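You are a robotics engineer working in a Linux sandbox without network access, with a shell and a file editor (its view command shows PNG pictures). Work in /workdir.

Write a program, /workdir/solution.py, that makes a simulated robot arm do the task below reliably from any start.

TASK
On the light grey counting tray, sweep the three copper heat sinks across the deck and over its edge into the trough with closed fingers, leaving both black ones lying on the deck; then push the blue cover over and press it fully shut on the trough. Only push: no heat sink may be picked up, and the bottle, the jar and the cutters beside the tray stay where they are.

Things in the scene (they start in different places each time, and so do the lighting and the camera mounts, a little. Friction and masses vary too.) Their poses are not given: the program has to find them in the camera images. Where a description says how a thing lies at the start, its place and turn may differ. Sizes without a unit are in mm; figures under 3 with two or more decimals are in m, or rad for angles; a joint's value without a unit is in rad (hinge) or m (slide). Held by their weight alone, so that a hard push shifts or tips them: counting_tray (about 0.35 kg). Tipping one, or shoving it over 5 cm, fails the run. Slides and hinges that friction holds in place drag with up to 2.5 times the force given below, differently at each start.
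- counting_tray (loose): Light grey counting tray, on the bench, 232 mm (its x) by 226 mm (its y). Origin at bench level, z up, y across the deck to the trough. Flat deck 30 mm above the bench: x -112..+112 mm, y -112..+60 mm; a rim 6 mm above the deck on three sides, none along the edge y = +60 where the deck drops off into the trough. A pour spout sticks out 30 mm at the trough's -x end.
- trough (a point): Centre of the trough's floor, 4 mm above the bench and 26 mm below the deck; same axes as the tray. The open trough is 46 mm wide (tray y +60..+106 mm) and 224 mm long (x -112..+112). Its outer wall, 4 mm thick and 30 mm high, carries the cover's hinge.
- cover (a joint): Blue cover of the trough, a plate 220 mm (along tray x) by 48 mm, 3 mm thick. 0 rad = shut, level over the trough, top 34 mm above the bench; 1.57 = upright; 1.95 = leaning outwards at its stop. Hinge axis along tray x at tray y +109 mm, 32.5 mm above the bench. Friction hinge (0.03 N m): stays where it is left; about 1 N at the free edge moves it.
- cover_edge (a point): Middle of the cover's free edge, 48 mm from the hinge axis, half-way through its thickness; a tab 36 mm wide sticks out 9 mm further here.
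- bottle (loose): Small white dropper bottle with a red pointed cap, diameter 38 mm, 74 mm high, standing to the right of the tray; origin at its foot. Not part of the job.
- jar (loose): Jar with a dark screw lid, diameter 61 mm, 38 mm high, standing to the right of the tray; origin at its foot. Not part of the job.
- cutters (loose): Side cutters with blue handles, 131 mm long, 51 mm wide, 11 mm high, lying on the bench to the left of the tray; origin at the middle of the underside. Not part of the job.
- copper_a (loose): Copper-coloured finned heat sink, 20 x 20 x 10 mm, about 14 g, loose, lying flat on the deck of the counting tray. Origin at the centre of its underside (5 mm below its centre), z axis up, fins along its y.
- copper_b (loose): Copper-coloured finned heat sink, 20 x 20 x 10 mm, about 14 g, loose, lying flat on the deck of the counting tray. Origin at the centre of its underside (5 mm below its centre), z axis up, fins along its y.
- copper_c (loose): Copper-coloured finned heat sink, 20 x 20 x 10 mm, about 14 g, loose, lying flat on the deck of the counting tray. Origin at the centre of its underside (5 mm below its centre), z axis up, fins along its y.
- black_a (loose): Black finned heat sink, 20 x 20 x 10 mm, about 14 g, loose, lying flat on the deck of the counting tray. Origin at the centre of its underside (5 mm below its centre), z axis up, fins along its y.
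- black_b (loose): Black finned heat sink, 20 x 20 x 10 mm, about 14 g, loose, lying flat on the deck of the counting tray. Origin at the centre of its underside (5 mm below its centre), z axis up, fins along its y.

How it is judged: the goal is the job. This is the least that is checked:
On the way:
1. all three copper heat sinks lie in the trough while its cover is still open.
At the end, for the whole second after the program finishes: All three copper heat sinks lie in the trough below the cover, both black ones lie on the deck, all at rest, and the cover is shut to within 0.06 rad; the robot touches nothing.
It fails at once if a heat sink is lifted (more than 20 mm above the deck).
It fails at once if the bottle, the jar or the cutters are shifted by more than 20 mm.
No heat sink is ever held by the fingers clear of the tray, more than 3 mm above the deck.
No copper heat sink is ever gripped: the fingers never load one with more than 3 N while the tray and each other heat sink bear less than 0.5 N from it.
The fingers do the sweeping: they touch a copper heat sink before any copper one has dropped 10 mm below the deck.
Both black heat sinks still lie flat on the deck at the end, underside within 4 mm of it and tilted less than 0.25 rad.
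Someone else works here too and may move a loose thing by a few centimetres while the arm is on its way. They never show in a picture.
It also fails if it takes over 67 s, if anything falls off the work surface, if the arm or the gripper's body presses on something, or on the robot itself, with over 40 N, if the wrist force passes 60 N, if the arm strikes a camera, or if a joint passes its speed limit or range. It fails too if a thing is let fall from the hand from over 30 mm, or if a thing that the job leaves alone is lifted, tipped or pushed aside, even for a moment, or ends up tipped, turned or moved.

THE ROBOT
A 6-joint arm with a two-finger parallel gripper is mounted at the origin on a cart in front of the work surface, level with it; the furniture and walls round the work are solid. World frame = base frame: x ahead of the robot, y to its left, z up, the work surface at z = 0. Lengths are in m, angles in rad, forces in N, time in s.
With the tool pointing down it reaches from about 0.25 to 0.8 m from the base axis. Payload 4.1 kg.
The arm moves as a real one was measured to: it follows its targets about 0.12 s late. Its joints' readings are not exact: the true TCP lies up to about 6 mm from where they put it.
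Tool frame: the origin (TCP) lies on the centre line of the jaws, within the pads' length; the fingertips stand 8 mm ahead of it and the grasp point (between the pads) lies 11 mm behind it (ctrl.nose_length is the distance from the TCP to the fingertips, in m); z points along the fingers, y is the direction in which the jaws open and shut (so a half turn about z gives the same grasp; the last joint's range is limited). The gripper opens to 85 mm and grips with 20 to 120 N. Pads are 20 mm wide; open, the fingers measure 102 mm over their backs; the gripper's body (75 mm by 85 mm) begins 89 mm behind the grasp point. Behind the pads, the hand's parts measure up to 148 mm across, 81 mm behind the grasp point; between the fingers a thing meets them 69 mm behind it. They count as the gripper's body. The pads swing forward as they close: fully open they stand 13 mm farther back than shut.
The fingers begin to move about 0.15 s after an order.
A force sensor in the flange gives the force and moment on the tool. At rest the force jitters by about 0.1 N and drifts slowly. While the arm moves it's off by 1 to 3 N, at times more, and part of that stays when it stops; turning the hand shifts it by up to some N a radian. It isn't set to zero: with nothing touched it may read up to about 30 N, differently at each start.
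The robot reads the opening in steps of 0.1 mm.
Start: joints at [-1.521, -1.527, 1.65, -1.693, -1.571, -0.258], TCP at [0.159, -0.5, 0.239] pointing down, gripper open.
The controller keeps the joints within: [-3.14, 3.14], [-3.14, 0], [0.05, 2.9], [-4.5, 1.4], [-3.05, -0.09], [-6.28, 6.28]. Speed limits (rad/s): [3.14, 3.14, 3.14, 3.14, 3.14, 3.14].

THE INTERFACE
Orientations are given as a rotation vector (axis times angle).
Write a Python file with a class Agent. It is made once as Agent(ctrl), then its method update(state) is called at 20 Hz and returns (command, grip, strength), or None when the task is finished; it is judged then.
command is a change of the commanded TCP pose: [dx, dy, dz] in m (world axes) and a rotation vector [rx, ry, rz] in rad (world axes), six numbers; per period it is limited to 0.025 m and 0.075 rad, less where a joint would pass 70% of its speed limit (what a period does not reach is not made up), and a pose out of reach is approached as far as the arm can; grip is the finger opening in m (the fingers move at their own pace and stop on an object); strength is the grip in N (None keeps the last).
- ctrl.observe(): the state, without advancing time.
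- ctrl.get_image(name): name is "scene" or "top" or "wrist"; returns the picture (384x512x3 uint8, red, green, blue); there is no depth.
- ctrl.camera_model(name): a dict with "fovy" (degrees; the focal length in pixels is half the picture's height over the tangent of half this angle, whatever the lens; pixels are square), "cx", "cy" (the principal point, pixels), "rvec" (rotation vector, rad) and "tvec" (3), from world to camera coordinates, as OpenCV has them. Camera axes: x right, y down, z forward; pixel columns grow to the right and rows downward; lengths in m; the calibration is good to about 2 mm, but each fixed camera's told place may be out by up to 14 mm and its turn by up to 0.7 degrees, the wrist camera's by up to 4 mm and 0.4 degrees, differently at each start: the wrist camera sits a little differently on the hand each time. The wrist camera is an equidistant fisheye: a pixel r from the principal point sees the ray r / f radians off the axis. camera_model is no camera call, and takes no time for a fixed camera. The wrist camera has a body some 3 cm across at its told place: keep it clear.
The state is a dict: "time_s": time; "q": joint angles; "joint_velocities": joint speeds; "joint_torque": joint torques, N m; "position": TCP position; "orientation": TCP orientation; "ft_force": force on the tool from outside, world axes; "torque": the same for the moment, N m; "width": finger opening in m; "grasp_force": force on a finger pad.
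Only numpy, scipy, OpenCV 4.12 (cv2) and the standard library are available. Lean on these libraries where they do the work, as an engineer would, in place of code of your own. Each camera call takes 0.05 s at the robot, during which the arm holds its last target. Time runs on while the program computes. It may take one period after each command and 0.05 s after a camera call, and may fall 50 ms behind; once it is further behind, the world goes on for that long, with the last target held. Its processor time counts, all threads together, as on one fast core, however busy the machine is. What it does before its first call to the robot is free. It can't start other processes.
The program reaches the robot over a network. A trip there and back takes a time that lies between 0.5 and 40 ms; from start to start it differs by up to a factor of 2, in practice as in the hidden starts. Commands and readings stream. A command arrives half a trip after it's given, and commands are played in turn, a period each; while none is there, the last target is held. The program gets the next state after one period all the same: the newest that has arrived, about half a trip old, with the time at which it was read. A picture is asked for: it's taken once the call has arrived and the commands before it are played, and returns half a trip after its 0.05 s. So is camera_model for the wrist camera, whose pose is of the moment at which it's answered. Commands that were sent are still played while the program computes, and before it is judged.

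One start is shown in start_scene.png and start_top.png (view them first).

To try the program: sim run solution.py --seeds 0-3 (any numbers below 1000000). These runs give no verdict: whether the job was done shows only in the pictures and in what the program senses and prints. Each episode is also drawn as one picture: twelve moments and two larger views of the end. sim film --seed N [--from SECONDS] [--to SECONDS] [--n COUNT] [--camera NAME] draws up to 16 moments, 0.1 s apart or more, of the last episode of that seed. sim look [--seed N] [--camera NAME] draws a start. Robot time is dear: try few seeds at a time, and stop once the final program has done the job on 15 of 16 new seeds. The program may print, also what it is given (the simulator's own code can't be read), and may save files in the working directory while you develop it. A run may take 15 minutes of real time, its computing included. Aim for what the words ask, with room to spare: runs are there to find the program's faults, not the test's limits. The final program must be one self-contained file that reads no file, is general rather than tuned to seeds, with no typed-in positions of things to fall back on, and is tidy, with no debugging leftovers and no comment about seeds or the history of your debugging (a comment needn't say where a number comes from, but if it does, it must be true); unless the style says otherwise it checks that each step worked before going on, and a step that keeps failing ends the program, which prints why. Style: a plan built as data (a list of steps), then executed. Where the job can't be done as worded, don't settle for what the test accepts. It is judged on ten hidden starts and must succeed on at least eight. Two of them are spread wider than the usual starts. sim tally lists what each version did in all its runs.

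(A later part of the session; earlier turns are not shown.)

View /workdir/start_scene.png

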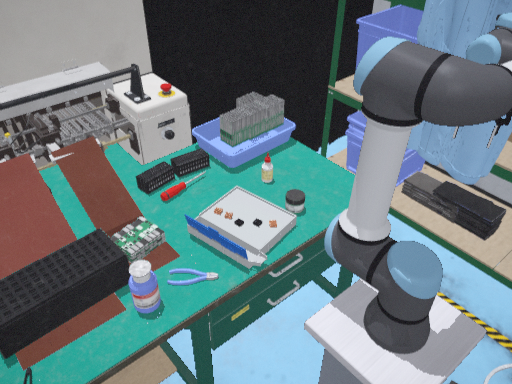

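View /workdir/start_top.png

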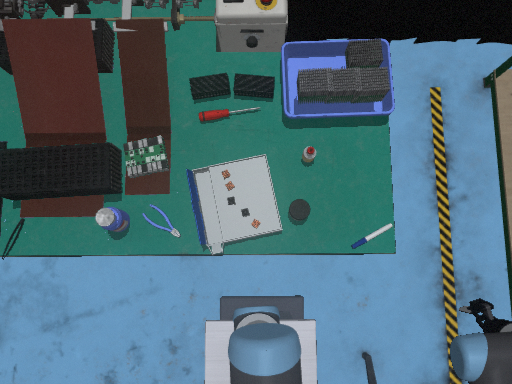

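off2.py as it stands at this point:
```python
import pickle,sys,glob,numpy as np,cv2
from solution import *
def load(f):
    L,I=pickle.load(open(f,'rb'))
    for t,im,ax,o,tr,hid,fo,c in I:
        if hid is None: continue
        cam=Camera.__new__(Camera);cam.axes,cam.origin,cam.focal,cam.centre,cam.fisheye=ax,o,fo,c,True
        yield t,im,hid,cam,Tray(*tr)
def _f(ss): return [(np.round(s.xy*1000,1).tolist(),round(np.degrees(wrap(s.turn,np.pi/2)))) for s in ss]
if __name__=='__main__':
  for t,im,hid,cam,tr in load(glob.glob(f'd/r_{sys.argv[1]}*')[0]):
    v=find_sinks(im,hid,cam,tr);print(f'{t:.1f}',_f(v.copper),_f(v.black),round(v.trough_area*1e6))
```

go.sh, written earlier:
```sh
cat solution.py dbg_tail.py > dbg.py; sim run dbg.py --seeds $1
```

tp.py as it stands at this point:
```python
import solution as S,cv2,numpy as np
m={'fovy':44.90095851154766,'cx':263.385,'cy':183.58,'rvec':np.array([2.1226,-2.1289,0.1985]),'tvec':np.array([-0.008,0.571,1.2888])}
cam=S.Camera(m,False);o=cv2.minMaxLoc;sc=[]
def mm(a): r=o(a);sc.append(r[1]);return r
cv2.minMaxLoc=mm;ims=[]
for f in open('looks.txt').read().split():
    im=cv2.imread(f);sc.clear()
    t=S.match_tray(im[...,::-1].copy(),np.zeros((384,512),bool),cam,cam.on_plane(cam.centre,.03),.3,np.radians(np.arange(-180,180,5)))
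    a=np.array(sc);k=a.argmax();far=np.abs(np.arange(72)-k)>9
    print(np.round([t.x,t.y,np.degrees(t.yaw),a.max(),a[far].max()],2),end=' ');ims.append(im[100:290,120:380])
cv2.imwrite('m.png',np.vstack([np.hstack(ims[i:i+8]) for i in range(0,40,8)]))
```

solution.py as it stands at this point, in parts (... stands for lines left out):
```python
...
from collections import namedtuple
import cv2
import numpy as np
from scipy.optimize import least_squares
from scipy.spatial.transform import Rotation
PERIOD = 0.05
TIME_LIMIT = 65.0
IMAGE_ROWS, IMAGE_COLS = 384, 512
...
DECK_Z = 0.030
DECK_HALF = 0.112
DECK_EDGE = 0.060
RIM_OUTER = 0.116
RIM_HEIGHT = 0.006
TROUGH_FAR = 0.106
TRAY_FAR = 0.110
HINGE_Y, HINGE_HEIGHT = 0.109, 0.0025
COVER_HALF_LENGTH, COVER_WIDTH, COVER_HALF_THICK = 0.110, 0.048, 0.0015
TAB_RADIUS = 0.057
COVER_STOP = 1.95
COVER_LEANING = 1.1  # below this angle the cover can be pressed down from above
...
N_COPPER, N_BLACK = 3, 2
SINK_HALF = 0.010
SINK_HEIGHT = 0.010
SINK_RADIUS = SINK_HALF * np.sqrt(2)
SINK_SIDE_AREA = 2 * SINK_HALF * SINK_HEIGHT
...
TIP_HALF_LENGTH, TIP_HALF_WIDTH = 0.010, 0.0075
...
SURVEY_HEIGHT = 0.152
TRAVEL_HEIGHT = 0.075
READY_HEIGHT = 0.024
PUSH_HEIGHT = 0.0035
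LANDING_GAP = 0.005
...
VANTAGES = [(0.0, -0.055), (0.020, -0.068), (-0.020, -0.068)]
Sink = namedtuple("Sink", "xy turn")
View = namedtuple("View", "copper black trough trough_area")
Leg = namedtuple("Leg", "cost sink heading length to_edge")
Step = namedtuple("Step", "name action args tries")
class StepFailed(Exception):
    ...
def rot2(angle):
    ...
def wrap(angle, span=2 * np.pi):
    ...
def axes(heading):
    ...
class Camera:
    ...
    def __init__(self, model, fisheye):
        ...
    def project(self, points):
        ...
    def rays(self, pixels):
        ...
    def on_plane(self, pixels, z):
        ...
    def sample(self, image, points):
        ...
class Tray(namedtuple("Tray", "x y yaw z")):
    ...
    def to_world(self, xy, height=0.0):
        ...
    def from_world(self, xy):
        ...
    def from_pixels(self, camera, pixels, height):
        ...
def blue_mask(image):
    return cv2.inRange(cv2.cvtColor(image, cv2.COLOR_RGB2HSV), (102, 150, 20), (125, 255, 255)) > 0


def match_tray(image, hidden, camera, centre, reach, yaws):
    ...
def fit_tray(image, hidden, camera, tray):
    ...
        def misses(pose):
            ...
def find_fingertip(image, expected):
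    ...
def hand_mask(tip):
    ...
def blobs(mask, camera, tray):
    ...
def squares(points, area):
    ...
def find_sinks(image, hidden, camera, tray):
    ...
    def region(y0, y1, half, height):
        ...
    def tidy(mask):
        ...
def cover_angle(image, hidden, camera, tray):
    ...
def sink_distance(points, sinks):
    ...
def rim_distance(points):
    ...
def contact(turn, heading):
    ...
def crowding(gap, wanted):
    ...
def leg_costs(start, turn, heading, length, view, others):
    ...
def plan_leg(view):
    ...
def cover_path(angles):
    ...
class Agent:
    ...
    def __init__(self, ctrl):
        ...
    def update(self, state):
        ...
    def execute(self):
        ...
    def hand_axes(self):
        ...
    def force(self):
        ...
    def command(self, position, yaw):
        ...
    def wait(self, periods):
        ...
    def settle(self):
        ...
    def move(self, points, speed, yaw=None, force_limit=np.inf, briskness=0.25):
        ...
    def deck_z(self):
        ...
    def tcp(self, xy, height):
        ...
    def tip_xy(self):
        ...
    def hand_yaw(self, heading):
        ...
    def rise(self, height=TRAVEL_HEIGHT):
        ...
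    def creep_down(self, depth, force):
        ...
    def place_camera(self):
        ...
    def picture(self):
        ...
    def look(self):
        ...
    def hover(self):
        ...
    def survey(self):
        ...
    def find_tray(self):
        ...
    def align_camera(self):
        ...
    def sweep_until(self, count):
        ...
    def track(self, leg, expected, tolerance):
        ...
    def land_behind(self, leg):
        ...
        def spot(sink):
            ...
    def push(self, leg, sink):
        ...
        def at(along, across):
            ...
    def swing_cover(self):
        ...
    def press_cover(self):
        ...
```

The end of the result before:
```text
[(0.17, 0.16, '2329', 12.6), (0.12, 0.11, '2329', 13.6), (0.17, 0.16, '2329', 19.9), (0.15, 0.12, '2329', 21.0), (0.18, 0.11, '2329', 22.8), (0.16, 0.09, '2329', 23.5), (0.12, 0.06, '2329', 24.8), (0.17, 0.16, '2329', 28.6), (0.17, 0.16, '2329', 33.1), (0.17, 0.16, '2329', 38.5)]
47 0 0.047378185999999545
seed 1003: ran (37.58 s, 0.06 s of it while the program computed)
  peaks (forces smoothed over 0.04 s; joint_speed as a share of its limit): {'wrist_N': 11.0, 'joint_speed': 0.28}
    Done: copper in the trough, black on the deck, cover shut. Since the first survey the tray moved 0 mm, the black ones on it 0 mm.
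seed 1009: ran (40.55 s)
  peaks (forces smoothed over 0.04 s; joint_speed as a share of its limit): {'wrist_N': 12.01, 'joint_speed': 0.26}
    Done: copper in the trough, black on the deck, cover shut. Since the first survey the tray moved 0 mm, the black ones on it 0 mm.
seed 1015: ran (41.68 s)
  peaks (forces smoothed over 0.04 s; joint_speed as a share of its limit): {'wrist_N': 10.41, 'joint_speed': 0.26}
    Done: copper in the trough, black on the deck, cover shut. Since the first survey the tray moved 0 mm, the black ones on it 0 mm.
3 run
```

```bash
cd /workdir; sim run solution.py --seeds 2000-2015 | tee final.txt | grep -v -e printed -e drawn | cut -c1-170; python3 - <<'E'
import re,cv2,numpy as np
fs=re.findall(r'picture: (\S+)',open('/workdir/final.txt').read())
ims=[cv2.resize(cv2.imread(f)[675:],None,fx=.42,fy=.42,interpolation=cv2.INTER_AREA) for f in fs]
w=[cv2.imread(f)[745:975,170:430] for f in fs]
cv2.imwrite('/workdir/m.png',np.vstack([np.hstack(ims[i:i+4]) for i in range(0,16,4)]))
cv2.imwrite('/workdir/m2.png',np.vstack([np.hstack(w[i:i+8]) for i in range(0,16,8)]))
E
```

View /workdir/m.png

View /workdir/m2.png

```text
seed 2000: ran (7.22 s, 0.1 s of it while the program computed)
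  peaks (forces smoothed over 0.04 s; joint_speed as a share of its limit): {'wrist_N': 0.81, 'joint_speed': 0.26}
    sweep copper heat sink 1: try 1 failed: the cover is not visible
    sweep copper heat sink 1: try 2 failed: the cover is not visible
    sweep copper heat sink 1: try 3 failed: the cover is not visible
    sweep copper heat sink 1: try 4 failed: the cover is not visible
    Stopped: could not sweep copper heat sink 1.
seed 2001: ran (40.57 s)
  peaks (forces smoothed over 0.04 s; joint_speed as a share of its limit): {'wrist_N': 13.92, 'joint_speed': 0.29}
    Done: copper in the trough, black on the deck, cover shut. Since the first survey the tray moved 0 mm, the black ones on it 0 mm.
seed 2002: ran (40.98 s, 0.05 s of it while the program computed)
  peaks (forces smoothed over 0.04 s; joint_speed as a share of its limit): {'wrist_N': 11.07, 'joint_speed': 0.26}
    Done: copper in the trough, black on the deck, cover shut. Since the first survey the tray moved 1 mm, the black ones on it 0 mm.
seed 2003: ran (39.83 s, 0.07 s of it while the program computed)
  peaks (forces smoothed over 0.04 s; joint_speed as a share of its limit): {'wrist_N': 12.33, 'joint_speed': 0.25}
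    sweep copper heat sink 1: try 1 failed: the cover is not visible
    Done: copper in the trough, black on the deck, cover shut. Since the first survey the tray moved 0 mm, the black ones on it 0 mm.
seed 2004: ran (41.78 s)
  peaks (forces smoothed over 0.04 s; joint_speed as a share of its limit): {'wrist_N': 11.93, 'joint_speed': 0.24}
    Done: copper in the trough, black on the deck, cover shut. Since the first survey the tray moved 1 mm, the black ones on it 1 mm.
seed 2005: ran (40.54 s)
  peaks (forces smoothed over 0.04 s; joint_speed as a share of its limit): {'wrist_N': 12.13, 'joint_speed': 0.26}
    Done: copper in the trough, black on the deck, cover shut. Since the first survey the tray moved 0 mm, the black ones on it 0 mm.
seed 2006: ran (37.31 s)
  peaks (forces smoothed over 0.04 s; joint_speed as a share of its limit): {'wrist_N': 9.0, 'joint_speed': 0.25}
    Done: copper in the trough, black on the deck, cover shut. Since the first survey the tray moved 0 mm, the black ones on it 1 mm.
seed 2007: ran (40.4 s, 0.08 s of it while the program computed)
  peaks (forces smoothed over 0.04 s; joint_speed as a share of its limit): {'wrist_N': 10.74, 'joint_speed': 0.24}
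    Done: copper in the trough, black on the deck, cover shut. Since the first survey the tray moved 1 mm, the black ones on it 0 mm.
seed 2008: ran (40.73 s)
  peaks (forces smoothed over 0.04 s; joint_speed as a share of its limit): {'wrist_N': 12.17, 'joint_speed': 0.23}
    Done: copper in the trough, black on the deck, cover shut. Since the first survey the tray moved 1 mm, the black ones on it 0 mm.
seed 2009: ran (41.28 s, 0.05 s of it while the program computed)
  peaks (forces smoothed over 0.04 s; joint_speed as a share of its limit): {'wrist_N': 13.12, 'joint_speed': 0.27}
    Done: copper in the trough, black on the deck, cover shut. Since the first survey the tray moved 1 mm, the black ones on it 0 mm.
seed 2010: ran (39.95 s, 0.06 s of it while the program computed)
  peaks (forces smoothed over 0.04 s; joint_speed as a share of its limit): {'wrist_N': 9.26, 'joint_speed': 0.26}
    Done: copper in the trough, black on the deck, cover shut. Since the first survey the tray moved 4 mm, the black ones on it 0 mm.
seed 2011: ran (39.82 s)
  peaks (forces smoothed over 0.04 s; joint_speed as a share of its limit): {'wrist_N': 9.46, 'joint_speed': 0.23}
    Done: copper in the trough, black on the deck, cover shut. Since the first survey the tray moved 1 mm, the black ones on it 0 mm.
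seed 2012: ran (41.33 s, 0.06 s of it while the program computed)
  peaks (forces smoothed over 0.04 s; joint_speed as a share of its limit): {'wrist_N': 9.64, 'joint_speed': 0.26}
    Done: copper in the trough, black on the deck, cover shut. Since the first survey the tray moved 0 mm, the black ones on it 0 mm.
seed 2013: ran (40.49 s, 0.06 s of it while the program computed)
  peaks (forces smoothed over 0.04 s; joint_speed as a share of its limit): {'wrist_N': 12.45, 'joint_speed': 0.27}
    Done: copper in the trough, black on the deck, cover shut. Since the first survey the tray moved 0 mm, the black ones on it 0 mm.
seed 2014: ran (37.34 s)
  peaks (forces smoothed over 0.04 s; joint_speed as a share of its limit): {'wrist_N': 11.29, 'joint_speed': 0.25}
    Done: copper in the trough, black on the deck, cover shut. Since the first survey the tray moved 1 mm, the black ones on it 0 mm.
seed 2015: ran (40.2 s)
  peaks (forces smoothed over 0.04 s; joint_speed as a share of its limit): {'wrist_N': 8.55, 'joint_speed': 0.23}
    Done: copper in the trough, black on the deck, cover shut. Since the first survey the tray moved 0 mm, the black ones on it 0 mm.
16 run
```

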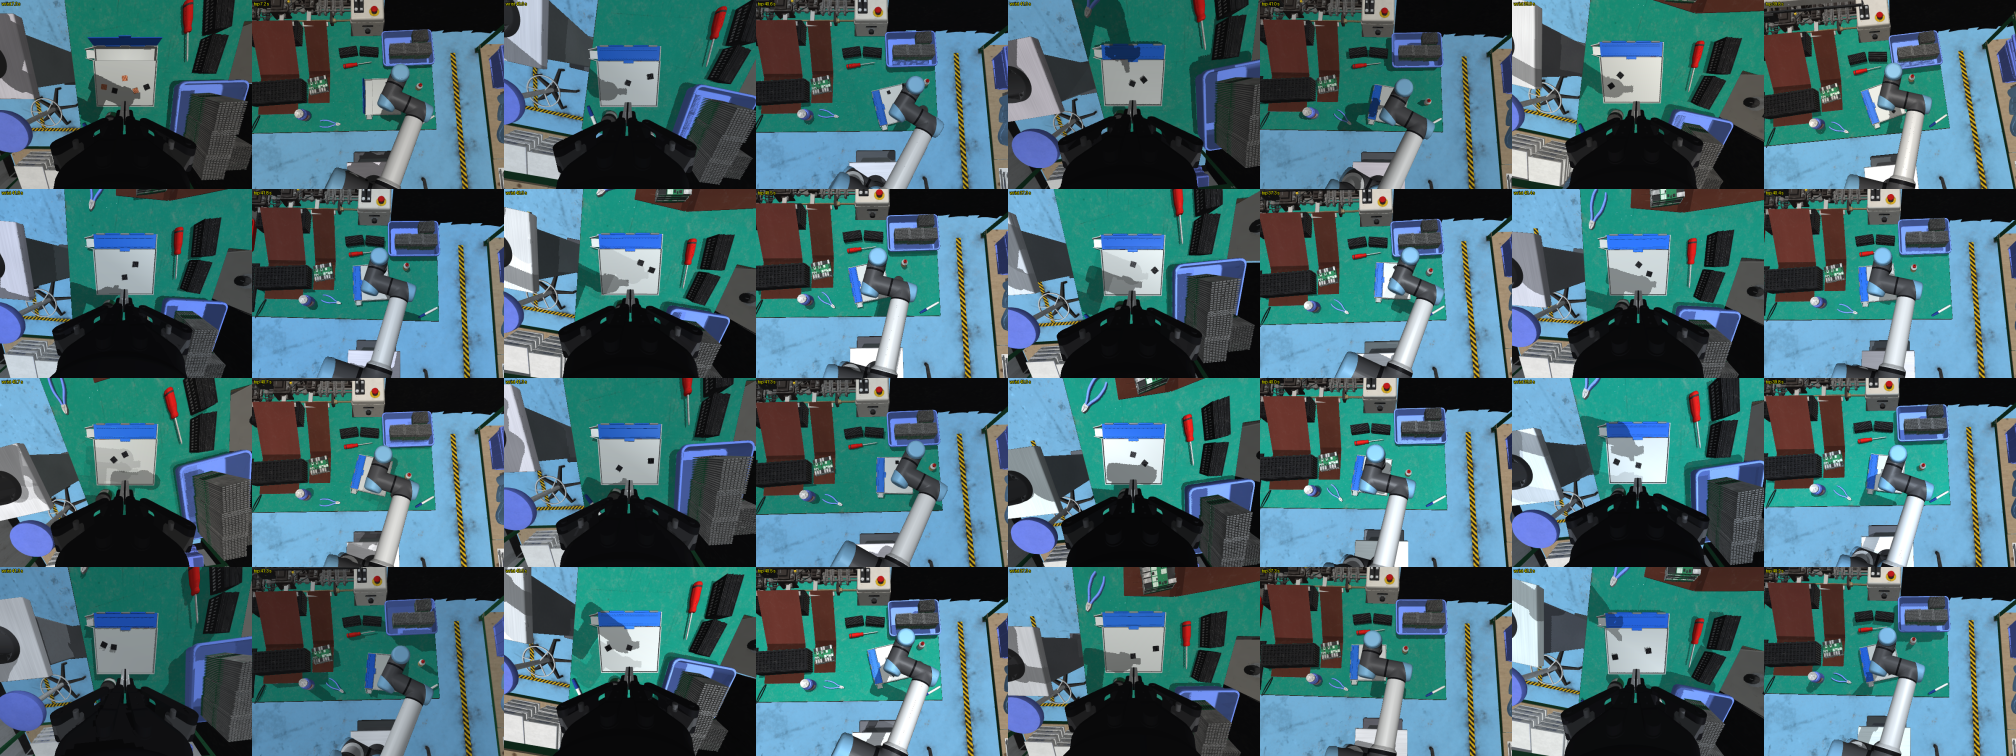

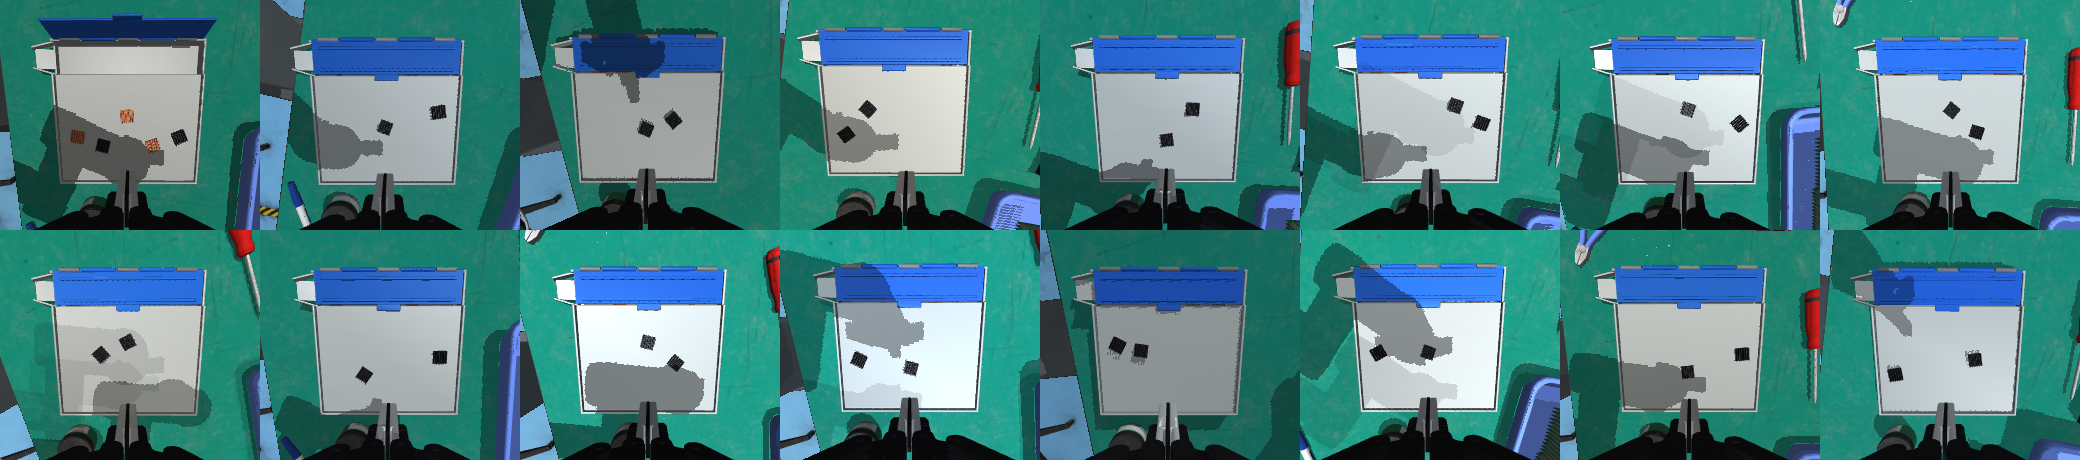

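```bash
cd /workdir; sh go.sh 2000 | head -5; cat > cv.py <<'E'
from off2 import *
import os
f=max(glob.glob('d/r_*'),key=os.path.getmtime)
t,im,hid,cam,tr=next(load(f))
print(im[25:33,250:254].reshape(-1,3)[:12], cv2.cvtColor(im,cv2.COLOR_RGB2HSV)[25:33,250:254].reshape(-1,3)[:12])
cv2.imwrite('m.png',np.hstack([im[...,::-1],np.dstack([blue_mask(im)*255]*3).astype('u1')]))
E
python3 cv.py
```

View /workdir/m.png

```text
seed 2000: ran (7.12 s)
  peaks (forces smoothed over 0.04 s; joint_speed as a share of its limit): {'wrist_N': 0.81, 'joint_speed': 0.26}
  printed:
    id 3161_2531943
      top [556. -58.   0.  30.]
[[41 58 88]
 [35 54 86]
 [32 54 83]
 [32 52 81]
 [37 58 88]
 [27 53 79]
 [40 54 90]
 [37 58 89]
 [43 61 91]
 [39 57 88]
 [35 56 88]
 [41 56 88]] [[109 136  88]
 [109 151  86]
 [107 157  83]
 [108 154  81]
 [108 148  88]
 [105 168  79]
 [112 142  90]
 [108 149  89]
 [109 135  91]
 [109 142  88]
 [108 154  88]
 [110 136  88]]
```

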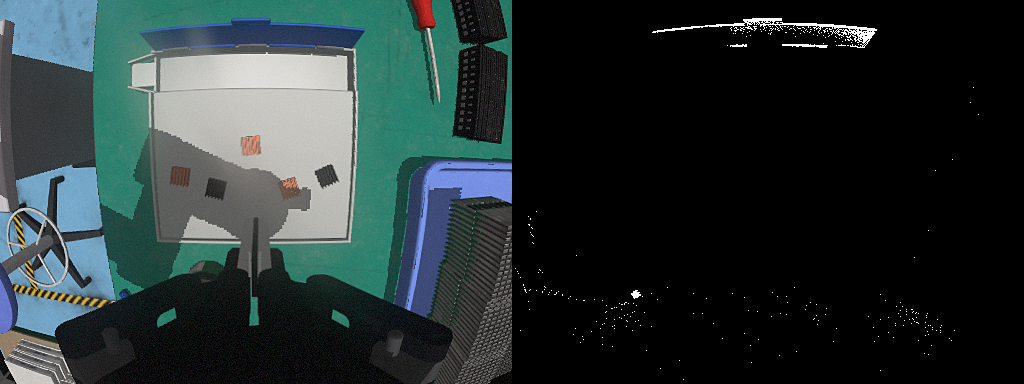

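```bash
cd /workdir; python3 - <<'E'
s=open('solution.py').read()
a="    return cv2.inRange(cv2.cvtColor(image, cv2.COLOR_RGB2HSV), (102, 150, 20), (125, 255, 255)) > 0"
assert a in s
s=s.replace(a,'''    """Blue pixels; glare can wash out much of the cover's colour."""
    hsv = cv2.cvtColor(cv2.blur(image, (3, 3)), cv2.COLOR_RGB2HSV)
    return cv2.inRange(hsv, (102, 65, 20), (125, 255, 255)) > 0''')
open('solution.py','w').write(s)
E
sed -i 's/np.arange(-180,180,5)/np.arange(-44,45,4)/; s/np.arange(72)-k)>9/np.arange(23)-k)>5/' tp.py; python3 tp.py; echo
cat > aug.py <<'E'
from off2 import *
from collections import Counter
rng=np.random.default_rng(1);Y,X=np.mgrid[:384,:512]
def go(im,hid,cam,tr):
    tr=fit_tray(im,hid,cam,match_tray(im,hid,cam,np.array(tr[:2]),.08,tr.yaw+np.radians(np.arange(-24,25,3))))
    return tr,cover_angle(im,hid,cam,tr),find_sinks(im,hid,cam,tr)
R={};k=0
for f in glob.glob('d/r_*'):
    for t,im,hid,cam,tr in load(f):
        if cam.origin[2]<.35: continue
        T,c,v=go(im,hid,cam,tr);tip=np.array([np.nonzero(hid.any(0))[0].mean(),np.nonzero(hid.any(1))[0][0]])
        g=np.exp(-((X-rng.uniform(170,350))**2+(Y-rng.uniform(20,230))**2)/2/90**2)[...,None]
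        for n,a in dict(g30=im+30*g,g55=im+55*g,g80=im+80*g,dark=im*.55,bright=im*1.35,warm=im*[1.08,1,.88],cold=im*[.9,1,1.1]).items():
            a=np.clip(a,0,255).astype('u1')
            try:
                e=np.abs(find_fingertip(a,np.array([256,216.]))-find_fingertip(im,np.array([256,216.]))).max()
                T2,c2,v2=go(a,hid,cam,tr)
                r='tip' if e>2 else 'tray' if np.hypot(T2.x-T.x,T2.y-T.y)>.002 else 'cover' if abs(c-c2)>.21 else 'copper' if len(v.copper)!=len(v2.copper) else 'black' if len(v2.black)!=2 else 'bpos' if max(min(np.linalg.norm(p.xy-q.xy) for q in v.black) for p in v2.black)>.004 else 'area' if v2.trough_area<.75*v.trough_area else 'ok'
            except StepFailed as e: r=str(e)
            R.setdefault(n,Counter())[r]+=1
for n in R:print(n,dict(R[n]))
E
python3 aug.py
```

```text
[ 0.56  0.03 -4.    0.94  0.48] [ 0.53 -0.08  4.    0.94  0.47] [ 0.55 -0.04  0.    0.97  0.49] [0.6  0.05 0.   0.95 0.49] [ 0.54 -0.07  8.    0.95  0.49] [ 0.56  0.1  16.    0.91  0.48] [0.51 0.01 0.   0.96 0.48] [ 0.59 -0.06  0.    0.94  0.48] [  0.54   0.06 -12.     0.92   0.52] [0.55 0.12 4.   0.92 0.48] [ 0.56 -0.13  0.    0.95  0.48] [ 0.52 -0.07 12.    0.95  0.49] [ 0.58 -0.02 -8.    0.94  0.49] [ 0.58 -0.01 -4.    0.94  0.49] [ 0.56 -0.05  0.    0.94  0.52] [ 0.51 -0.15 12.    0.93  0.49] [ 0.56 -0.09  0.    0.95  0.49] [ 0.52  0.07 -8.    0.92  0.5 ] [ 0.52 -0.03  8.    0.95  0.51] [ 0.53 -0.07  4.    0.94  0.47] [ 0.54 -0.1  -4.    0.9   0.49] [  0.58  -0.06 -12.     0.94   0.49] [ 0.57 -0.03 -8.    0.94  0.5 ] [0.52 0.05 4.   0.95 0.49] [ 0.61  0.03 -8.    0.95  0.5 ] [  0.52  -0.09 -12.     0.95   0.49] [ 0.54 -0.16 12.    0.93  0.49] [ 0.54 -0.09  0.    0.96  0.48] [ 0.53  0.01 -8.    0.93  0.5 ] [ 0.58 -0.07 -4.    0.93  0.5 ] [ 0.57 -0.06  0.    0.95  0.49] [ 0.56 -0.02  8.    0.94  0.48] [ 0.53 -0.11 12.    0.95  0.48] [ 0.54  0.09 -4.    0.94  0.5 ] [0.51 0.07 8.   0.96 0.51] [ 6.0e-01 -1.0e-02  1.2e+01  9.5e-01  4.8e-01] [ 0.53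  0.06 12.    0.96  0.5 ] [0.54 0.11 4.   0.95 0.49] [  0.6    0.05 -12.     0.92   0.49] [ 0.56  0.09 -8.    0.96  0.47] 
g30 {'ok': 47, 'black': 2, 'copper': 1, 'tip': 1}
g55 {'ok': 47, 'tip': 3, 'black': 1}
g80 {'ok': 42, 'area': 1, 'black': 3, 'copper': 2, 'tip': 3}
dark {'ok': 48, 'copper': 3}
bright {'ok': 48, 'copper': 2, 'black': 1}
warm {'ok': 48, 'copper': 2, 'black': 1}
cold {'ok': 46, 'a rim of the tray is not visible': 1, 'copper': 4}
```

```bash
cd /workdir; python3 - <<'E'
s=open('aug.py').read()
s=s.replace("            R.setdefault","            if r!='ok': print(f[4:8],round(t,1),n,r,e if r=='tip' else '',_f(v.copper),'->',_f(v2.copper),_f(v2.black));B.append(cv2.putText(cv2.resize(a[:270,120:400],None,fx=1.2,fy=1.2),n+' '+r,(3,15),0,.6,(255,255,0),2))\n            R.setdefault").replace("R={}","B=[];R={}").replace("from off2 import *","from off2 import *\nfrom off2 import _f")
s+="\nwhile len(B)%6:B.append(B[0]*0)\ncv2.imwrite('m.png',np.vstack([np.hstack(B[i:i+6]) for i in range(0,len(B),6)])[...,::-1])"
open('aug.py','w').write(s)
E
python3 aug.py
```

View /workdir/m.png

```text
2325 26.6 g80 area  [] -> [] [([-40.4, -0.6], 15), ([-82.8, -28.5], -7)]
2357 13.8 g80 black  [([-2.3, -27.6], -32), ([-44.0, -55.1], 13)] -> [([-2.4, -27.6], -32), ([-44.1, -55.1], 14)] [([38.8, -6.3], 10)]
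2357 21.6 g80 black  [([-44.1, -55.1], 13)] -> [([-44.0, -55.0], 12)] [([80.9, -47.3], -16)]
2357 34.8 g80 black  [] -> [] [([81.0, -47.5], -13)]
2718 3.7 g80 copper  [([1.5, 5.0], -1), ([-38.8, -5.9], 17), ([85.5, -5.2], 1)] -> [([1.5, 5.5], -1), ([-38.8, -6.0], 18)] [([-80.2, -4.2], -41), ([41.4, -17.9], -20)]
2718 3.7 cold a rim of the tray is not visible  [([1.5, 5.0], -1), ([-38.8, -5.9], 17), ([85.5, -5.2], 1)] -> [([1.4, 5.6], -1), ([-38.7, -5.8], 17), ([85.5, -5.2], 1)] [([-80.3, -4.2], -43), ([41.5, -18.0], -21)]
3161 3.6 g30 black  [([-1.7, -2.9], 5), ([-82.4, -36.2], -9)] -> [([-1.7, -2.9], 5), ([-82.9, -36.2], -10)] [([82.1, -35.9], 26)]
3161 3.6 g55 tip 3.0 [([-1.7, -2.9], 5), ([-82.4, -36.2], -9)] -> [([-1.1, -2.7], 5)] [([82.1, -35.9], 26)]
3161 3.6 g80 tip 5.0 [([-1.7, -2.9], 5), ([-82.4, -36.2], -9)] -> [] [([82.3, -36.2], 25)]
3161 3.6 bright copper  [([-1.7, -2.9], 5), ([-82.4, -36.2], -9)] -> [([-1.7, -2.9], 5), ([-82.3, -36.1], -10), ([40.7, -50.3], 19)] [([-41.7, -50.5], -13), ([82.2, -35.8], 24)]
3161 3.6 warm copper  [([-1.7, -2.9], 5), ([-82.4, -36.2], -9)] -> [([-1.9, -3.2], 0), ([-82.1, -36.6], -9), ([40.4, -50.8], 19)] [([-41.6, -50.7], -14), ([82.2, -35.8], 25)]
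3161 3.6 cold copper  [([-1.7, -2.9], 5), ([-82.4, -36.2], -9)] -> [] [([-41.6, -50.8], -14), ([82.2, -35.9], 25)]
3161 4.2 g30 copper  [([-2.1, -2.9], 5), ([40.1, -50.4], 19)] -> [([-2.2, -2.7], 0)] [([82.0, -36.1], 25)]
3161 4.2 g55 tip 3.0 [([-2.1, -2.9], 5), ([40.1, -50.4], 19)] -> [] [([82.2, -36.0], 23)]
3161 4.2 g80 tip 9.0 [([-2.1, -2.9], 5), ([40.1, -50.4], 19)] -> [] [([82.2, -36.0], 23)]
3161 4.2 dark copper  [([-2.1, -2.9], 5), ([40.1, -50.4], 19)] -> [([-2.2, -2.7], 0)] [([-41.4, -50.7], -14), ([82.0, -35.9], 23)]
3161 4.2 bright copper  [([-2.1, -2.9], 5), ([40.1, -50.4], 19)] -> [([40.1, -50.4], 19)] [([-41.4, -50.9], -14), ([82.1, -36.0], 24)]
3161 4.2 warm copper  [([-2.1, -2.9], 5), ([40.1, -50.4], 19)] -> [([-2.1, -3.0], 5), ([-81.9, -36.2], -10), ([40.3, -50.9], 22)] [([-41.5, -50.9], -14), ([82.1, -35.9], 23)]
3161 4.2 cold copper  [([-2.1, -2.9], 5), ([40.1, -50.4], 19)] -> [] [([-41.5, -50.9], -14), ([82.0, -35.9], 23)]
3161 5.0 g30 tip 6.0 [([-1.6, -3.0], 5), ([-83.0, -36.1], -2), ([40.6, -50.7], 19)] -> [([-1.7, -2.9], 5), ([40.6, -50.7], 19)] [([82.3, -36.2], 25)]
3161 5.0 g55 tip 12.0 [([-1.6, -3.0], 5), ([-83.0, -36.1], -2), ([40.6, -50.7], 19)] -> [([-1.7, -3.0], 5), ([40.4, -50.1], 19)] [([82.2, -36.2], 25)]
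3161 5.0 g80 tip 21.0 [([-1.6, -3.0], 5), ([-83.0, -36.1], -2), ([40.6, -50.7], 19)] -> [([-1.9, -3.1], 0), ([40.4, -50.1], 19)] [([82.4, -36.0], 23)]
3161 5.0 dark copper  [([-1.6, -3.0], 5), ([-83.0, -36.1], -2), ([40.6, -50.7], 19)] -> [([-1.5, -3.1], 5), ([40.7, -50.7], 19)] [([82.1, -36.1], 24)]
3161 5.0 bright black  [([-1.6, -3.0], 5), ([-83.0, -36.1], -2), ([40.6, -50.7], 19)] -> [([-1.6, -3.0], 5), ([-82.4, -36.2], -2), ([40.6, -50.6], 19)] [([82.2, -36.2], 25)]
3161 5.0 warm black  [([-1.6, -3.0], 5), ([-83.0, -36.1], -2), ([40.6, -50.7], 19)] -> [([-1.7, -2.9], 5), ([-82.0, -36.3], -9), ([40.8, -50.8], 19)] [([82.1, -36.0], 23)]
3161 5.0 cold copper  [([-1.6, -3.0], 5), ([-83.0, -36.1], -2), ([40.6, -50.7], 19)] -> [([-1.6, -3.0], 6), ([40.2, -50.4], 19)] [([82.3, -36.0], 23)]
3161 5.7 g30 black  [([-1.9, -3.1], 0), ([-82.7, -36.1], -3), ([40.4, -50.7], 19)] -> [([-1.6, -2.9], 5), ([-82.2, -36.1], -9), ([40.4, -50.7], 19)] [([82.1, -35.9], 24)]
3161 5.7 g55 black  [([-1.9, -3.1], 0), ([-82.7, -36.1], -3), ([40.4, -50.7], 19)] -> [([-1.9, -3.0], 5), ([-82.6, -36.2], -9), ([40.4, -50.7], 19)] [([82.2, -35.6], 25)]
3161 5.7 g80 copper  [([-1.9, -3.1], 0), ([-82.7, -36.1], -3), ([40.4, -50.7], 19)] -> [([-1.9, -2.6], 6), ([40.4, -50.8], 20)] [([82.0, -35.8], 25)]
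3161 5.7 dark copper  [([-1.9, -3.1], 0), ([-82.7, -36.1], -3), ([40.4, -50.7], 19)] -> [([-1.4, -3.0], 5), ([40.5, -50.8], 19)] [([82.2, -35.6], 25), ([-41.8, -50.7], -10)]
3161 5.7 cold copper  [([-1.9, -3.1], 0), ([-82.7, -36.1], -3), ([40.4, -50.7], 19)] -> [([40.2, -50.3], 19)] [([82.2, -35.6], 25), ([-41.9, -50.7], -10)]
g30 {'ok': 47, 'black': 2, 'copper': 1, 'tip': 1}
g55 {'ok': 47, 'tip': 3, 'black': 1}
g80 {'ok': 42, 'area': 1, 'black': 3, 'copper': 2, 'tip': 3}
dark {'ok': 48, 'copper': 3}
bright {'ok': 48, 'copper': 2, 'black': 1}
warm {'ok': 48, 'copper': 2, 'black': 1}
cold {'ok': 46, 'a rim of the tray is not visible': 1, 'copper': 4}
```

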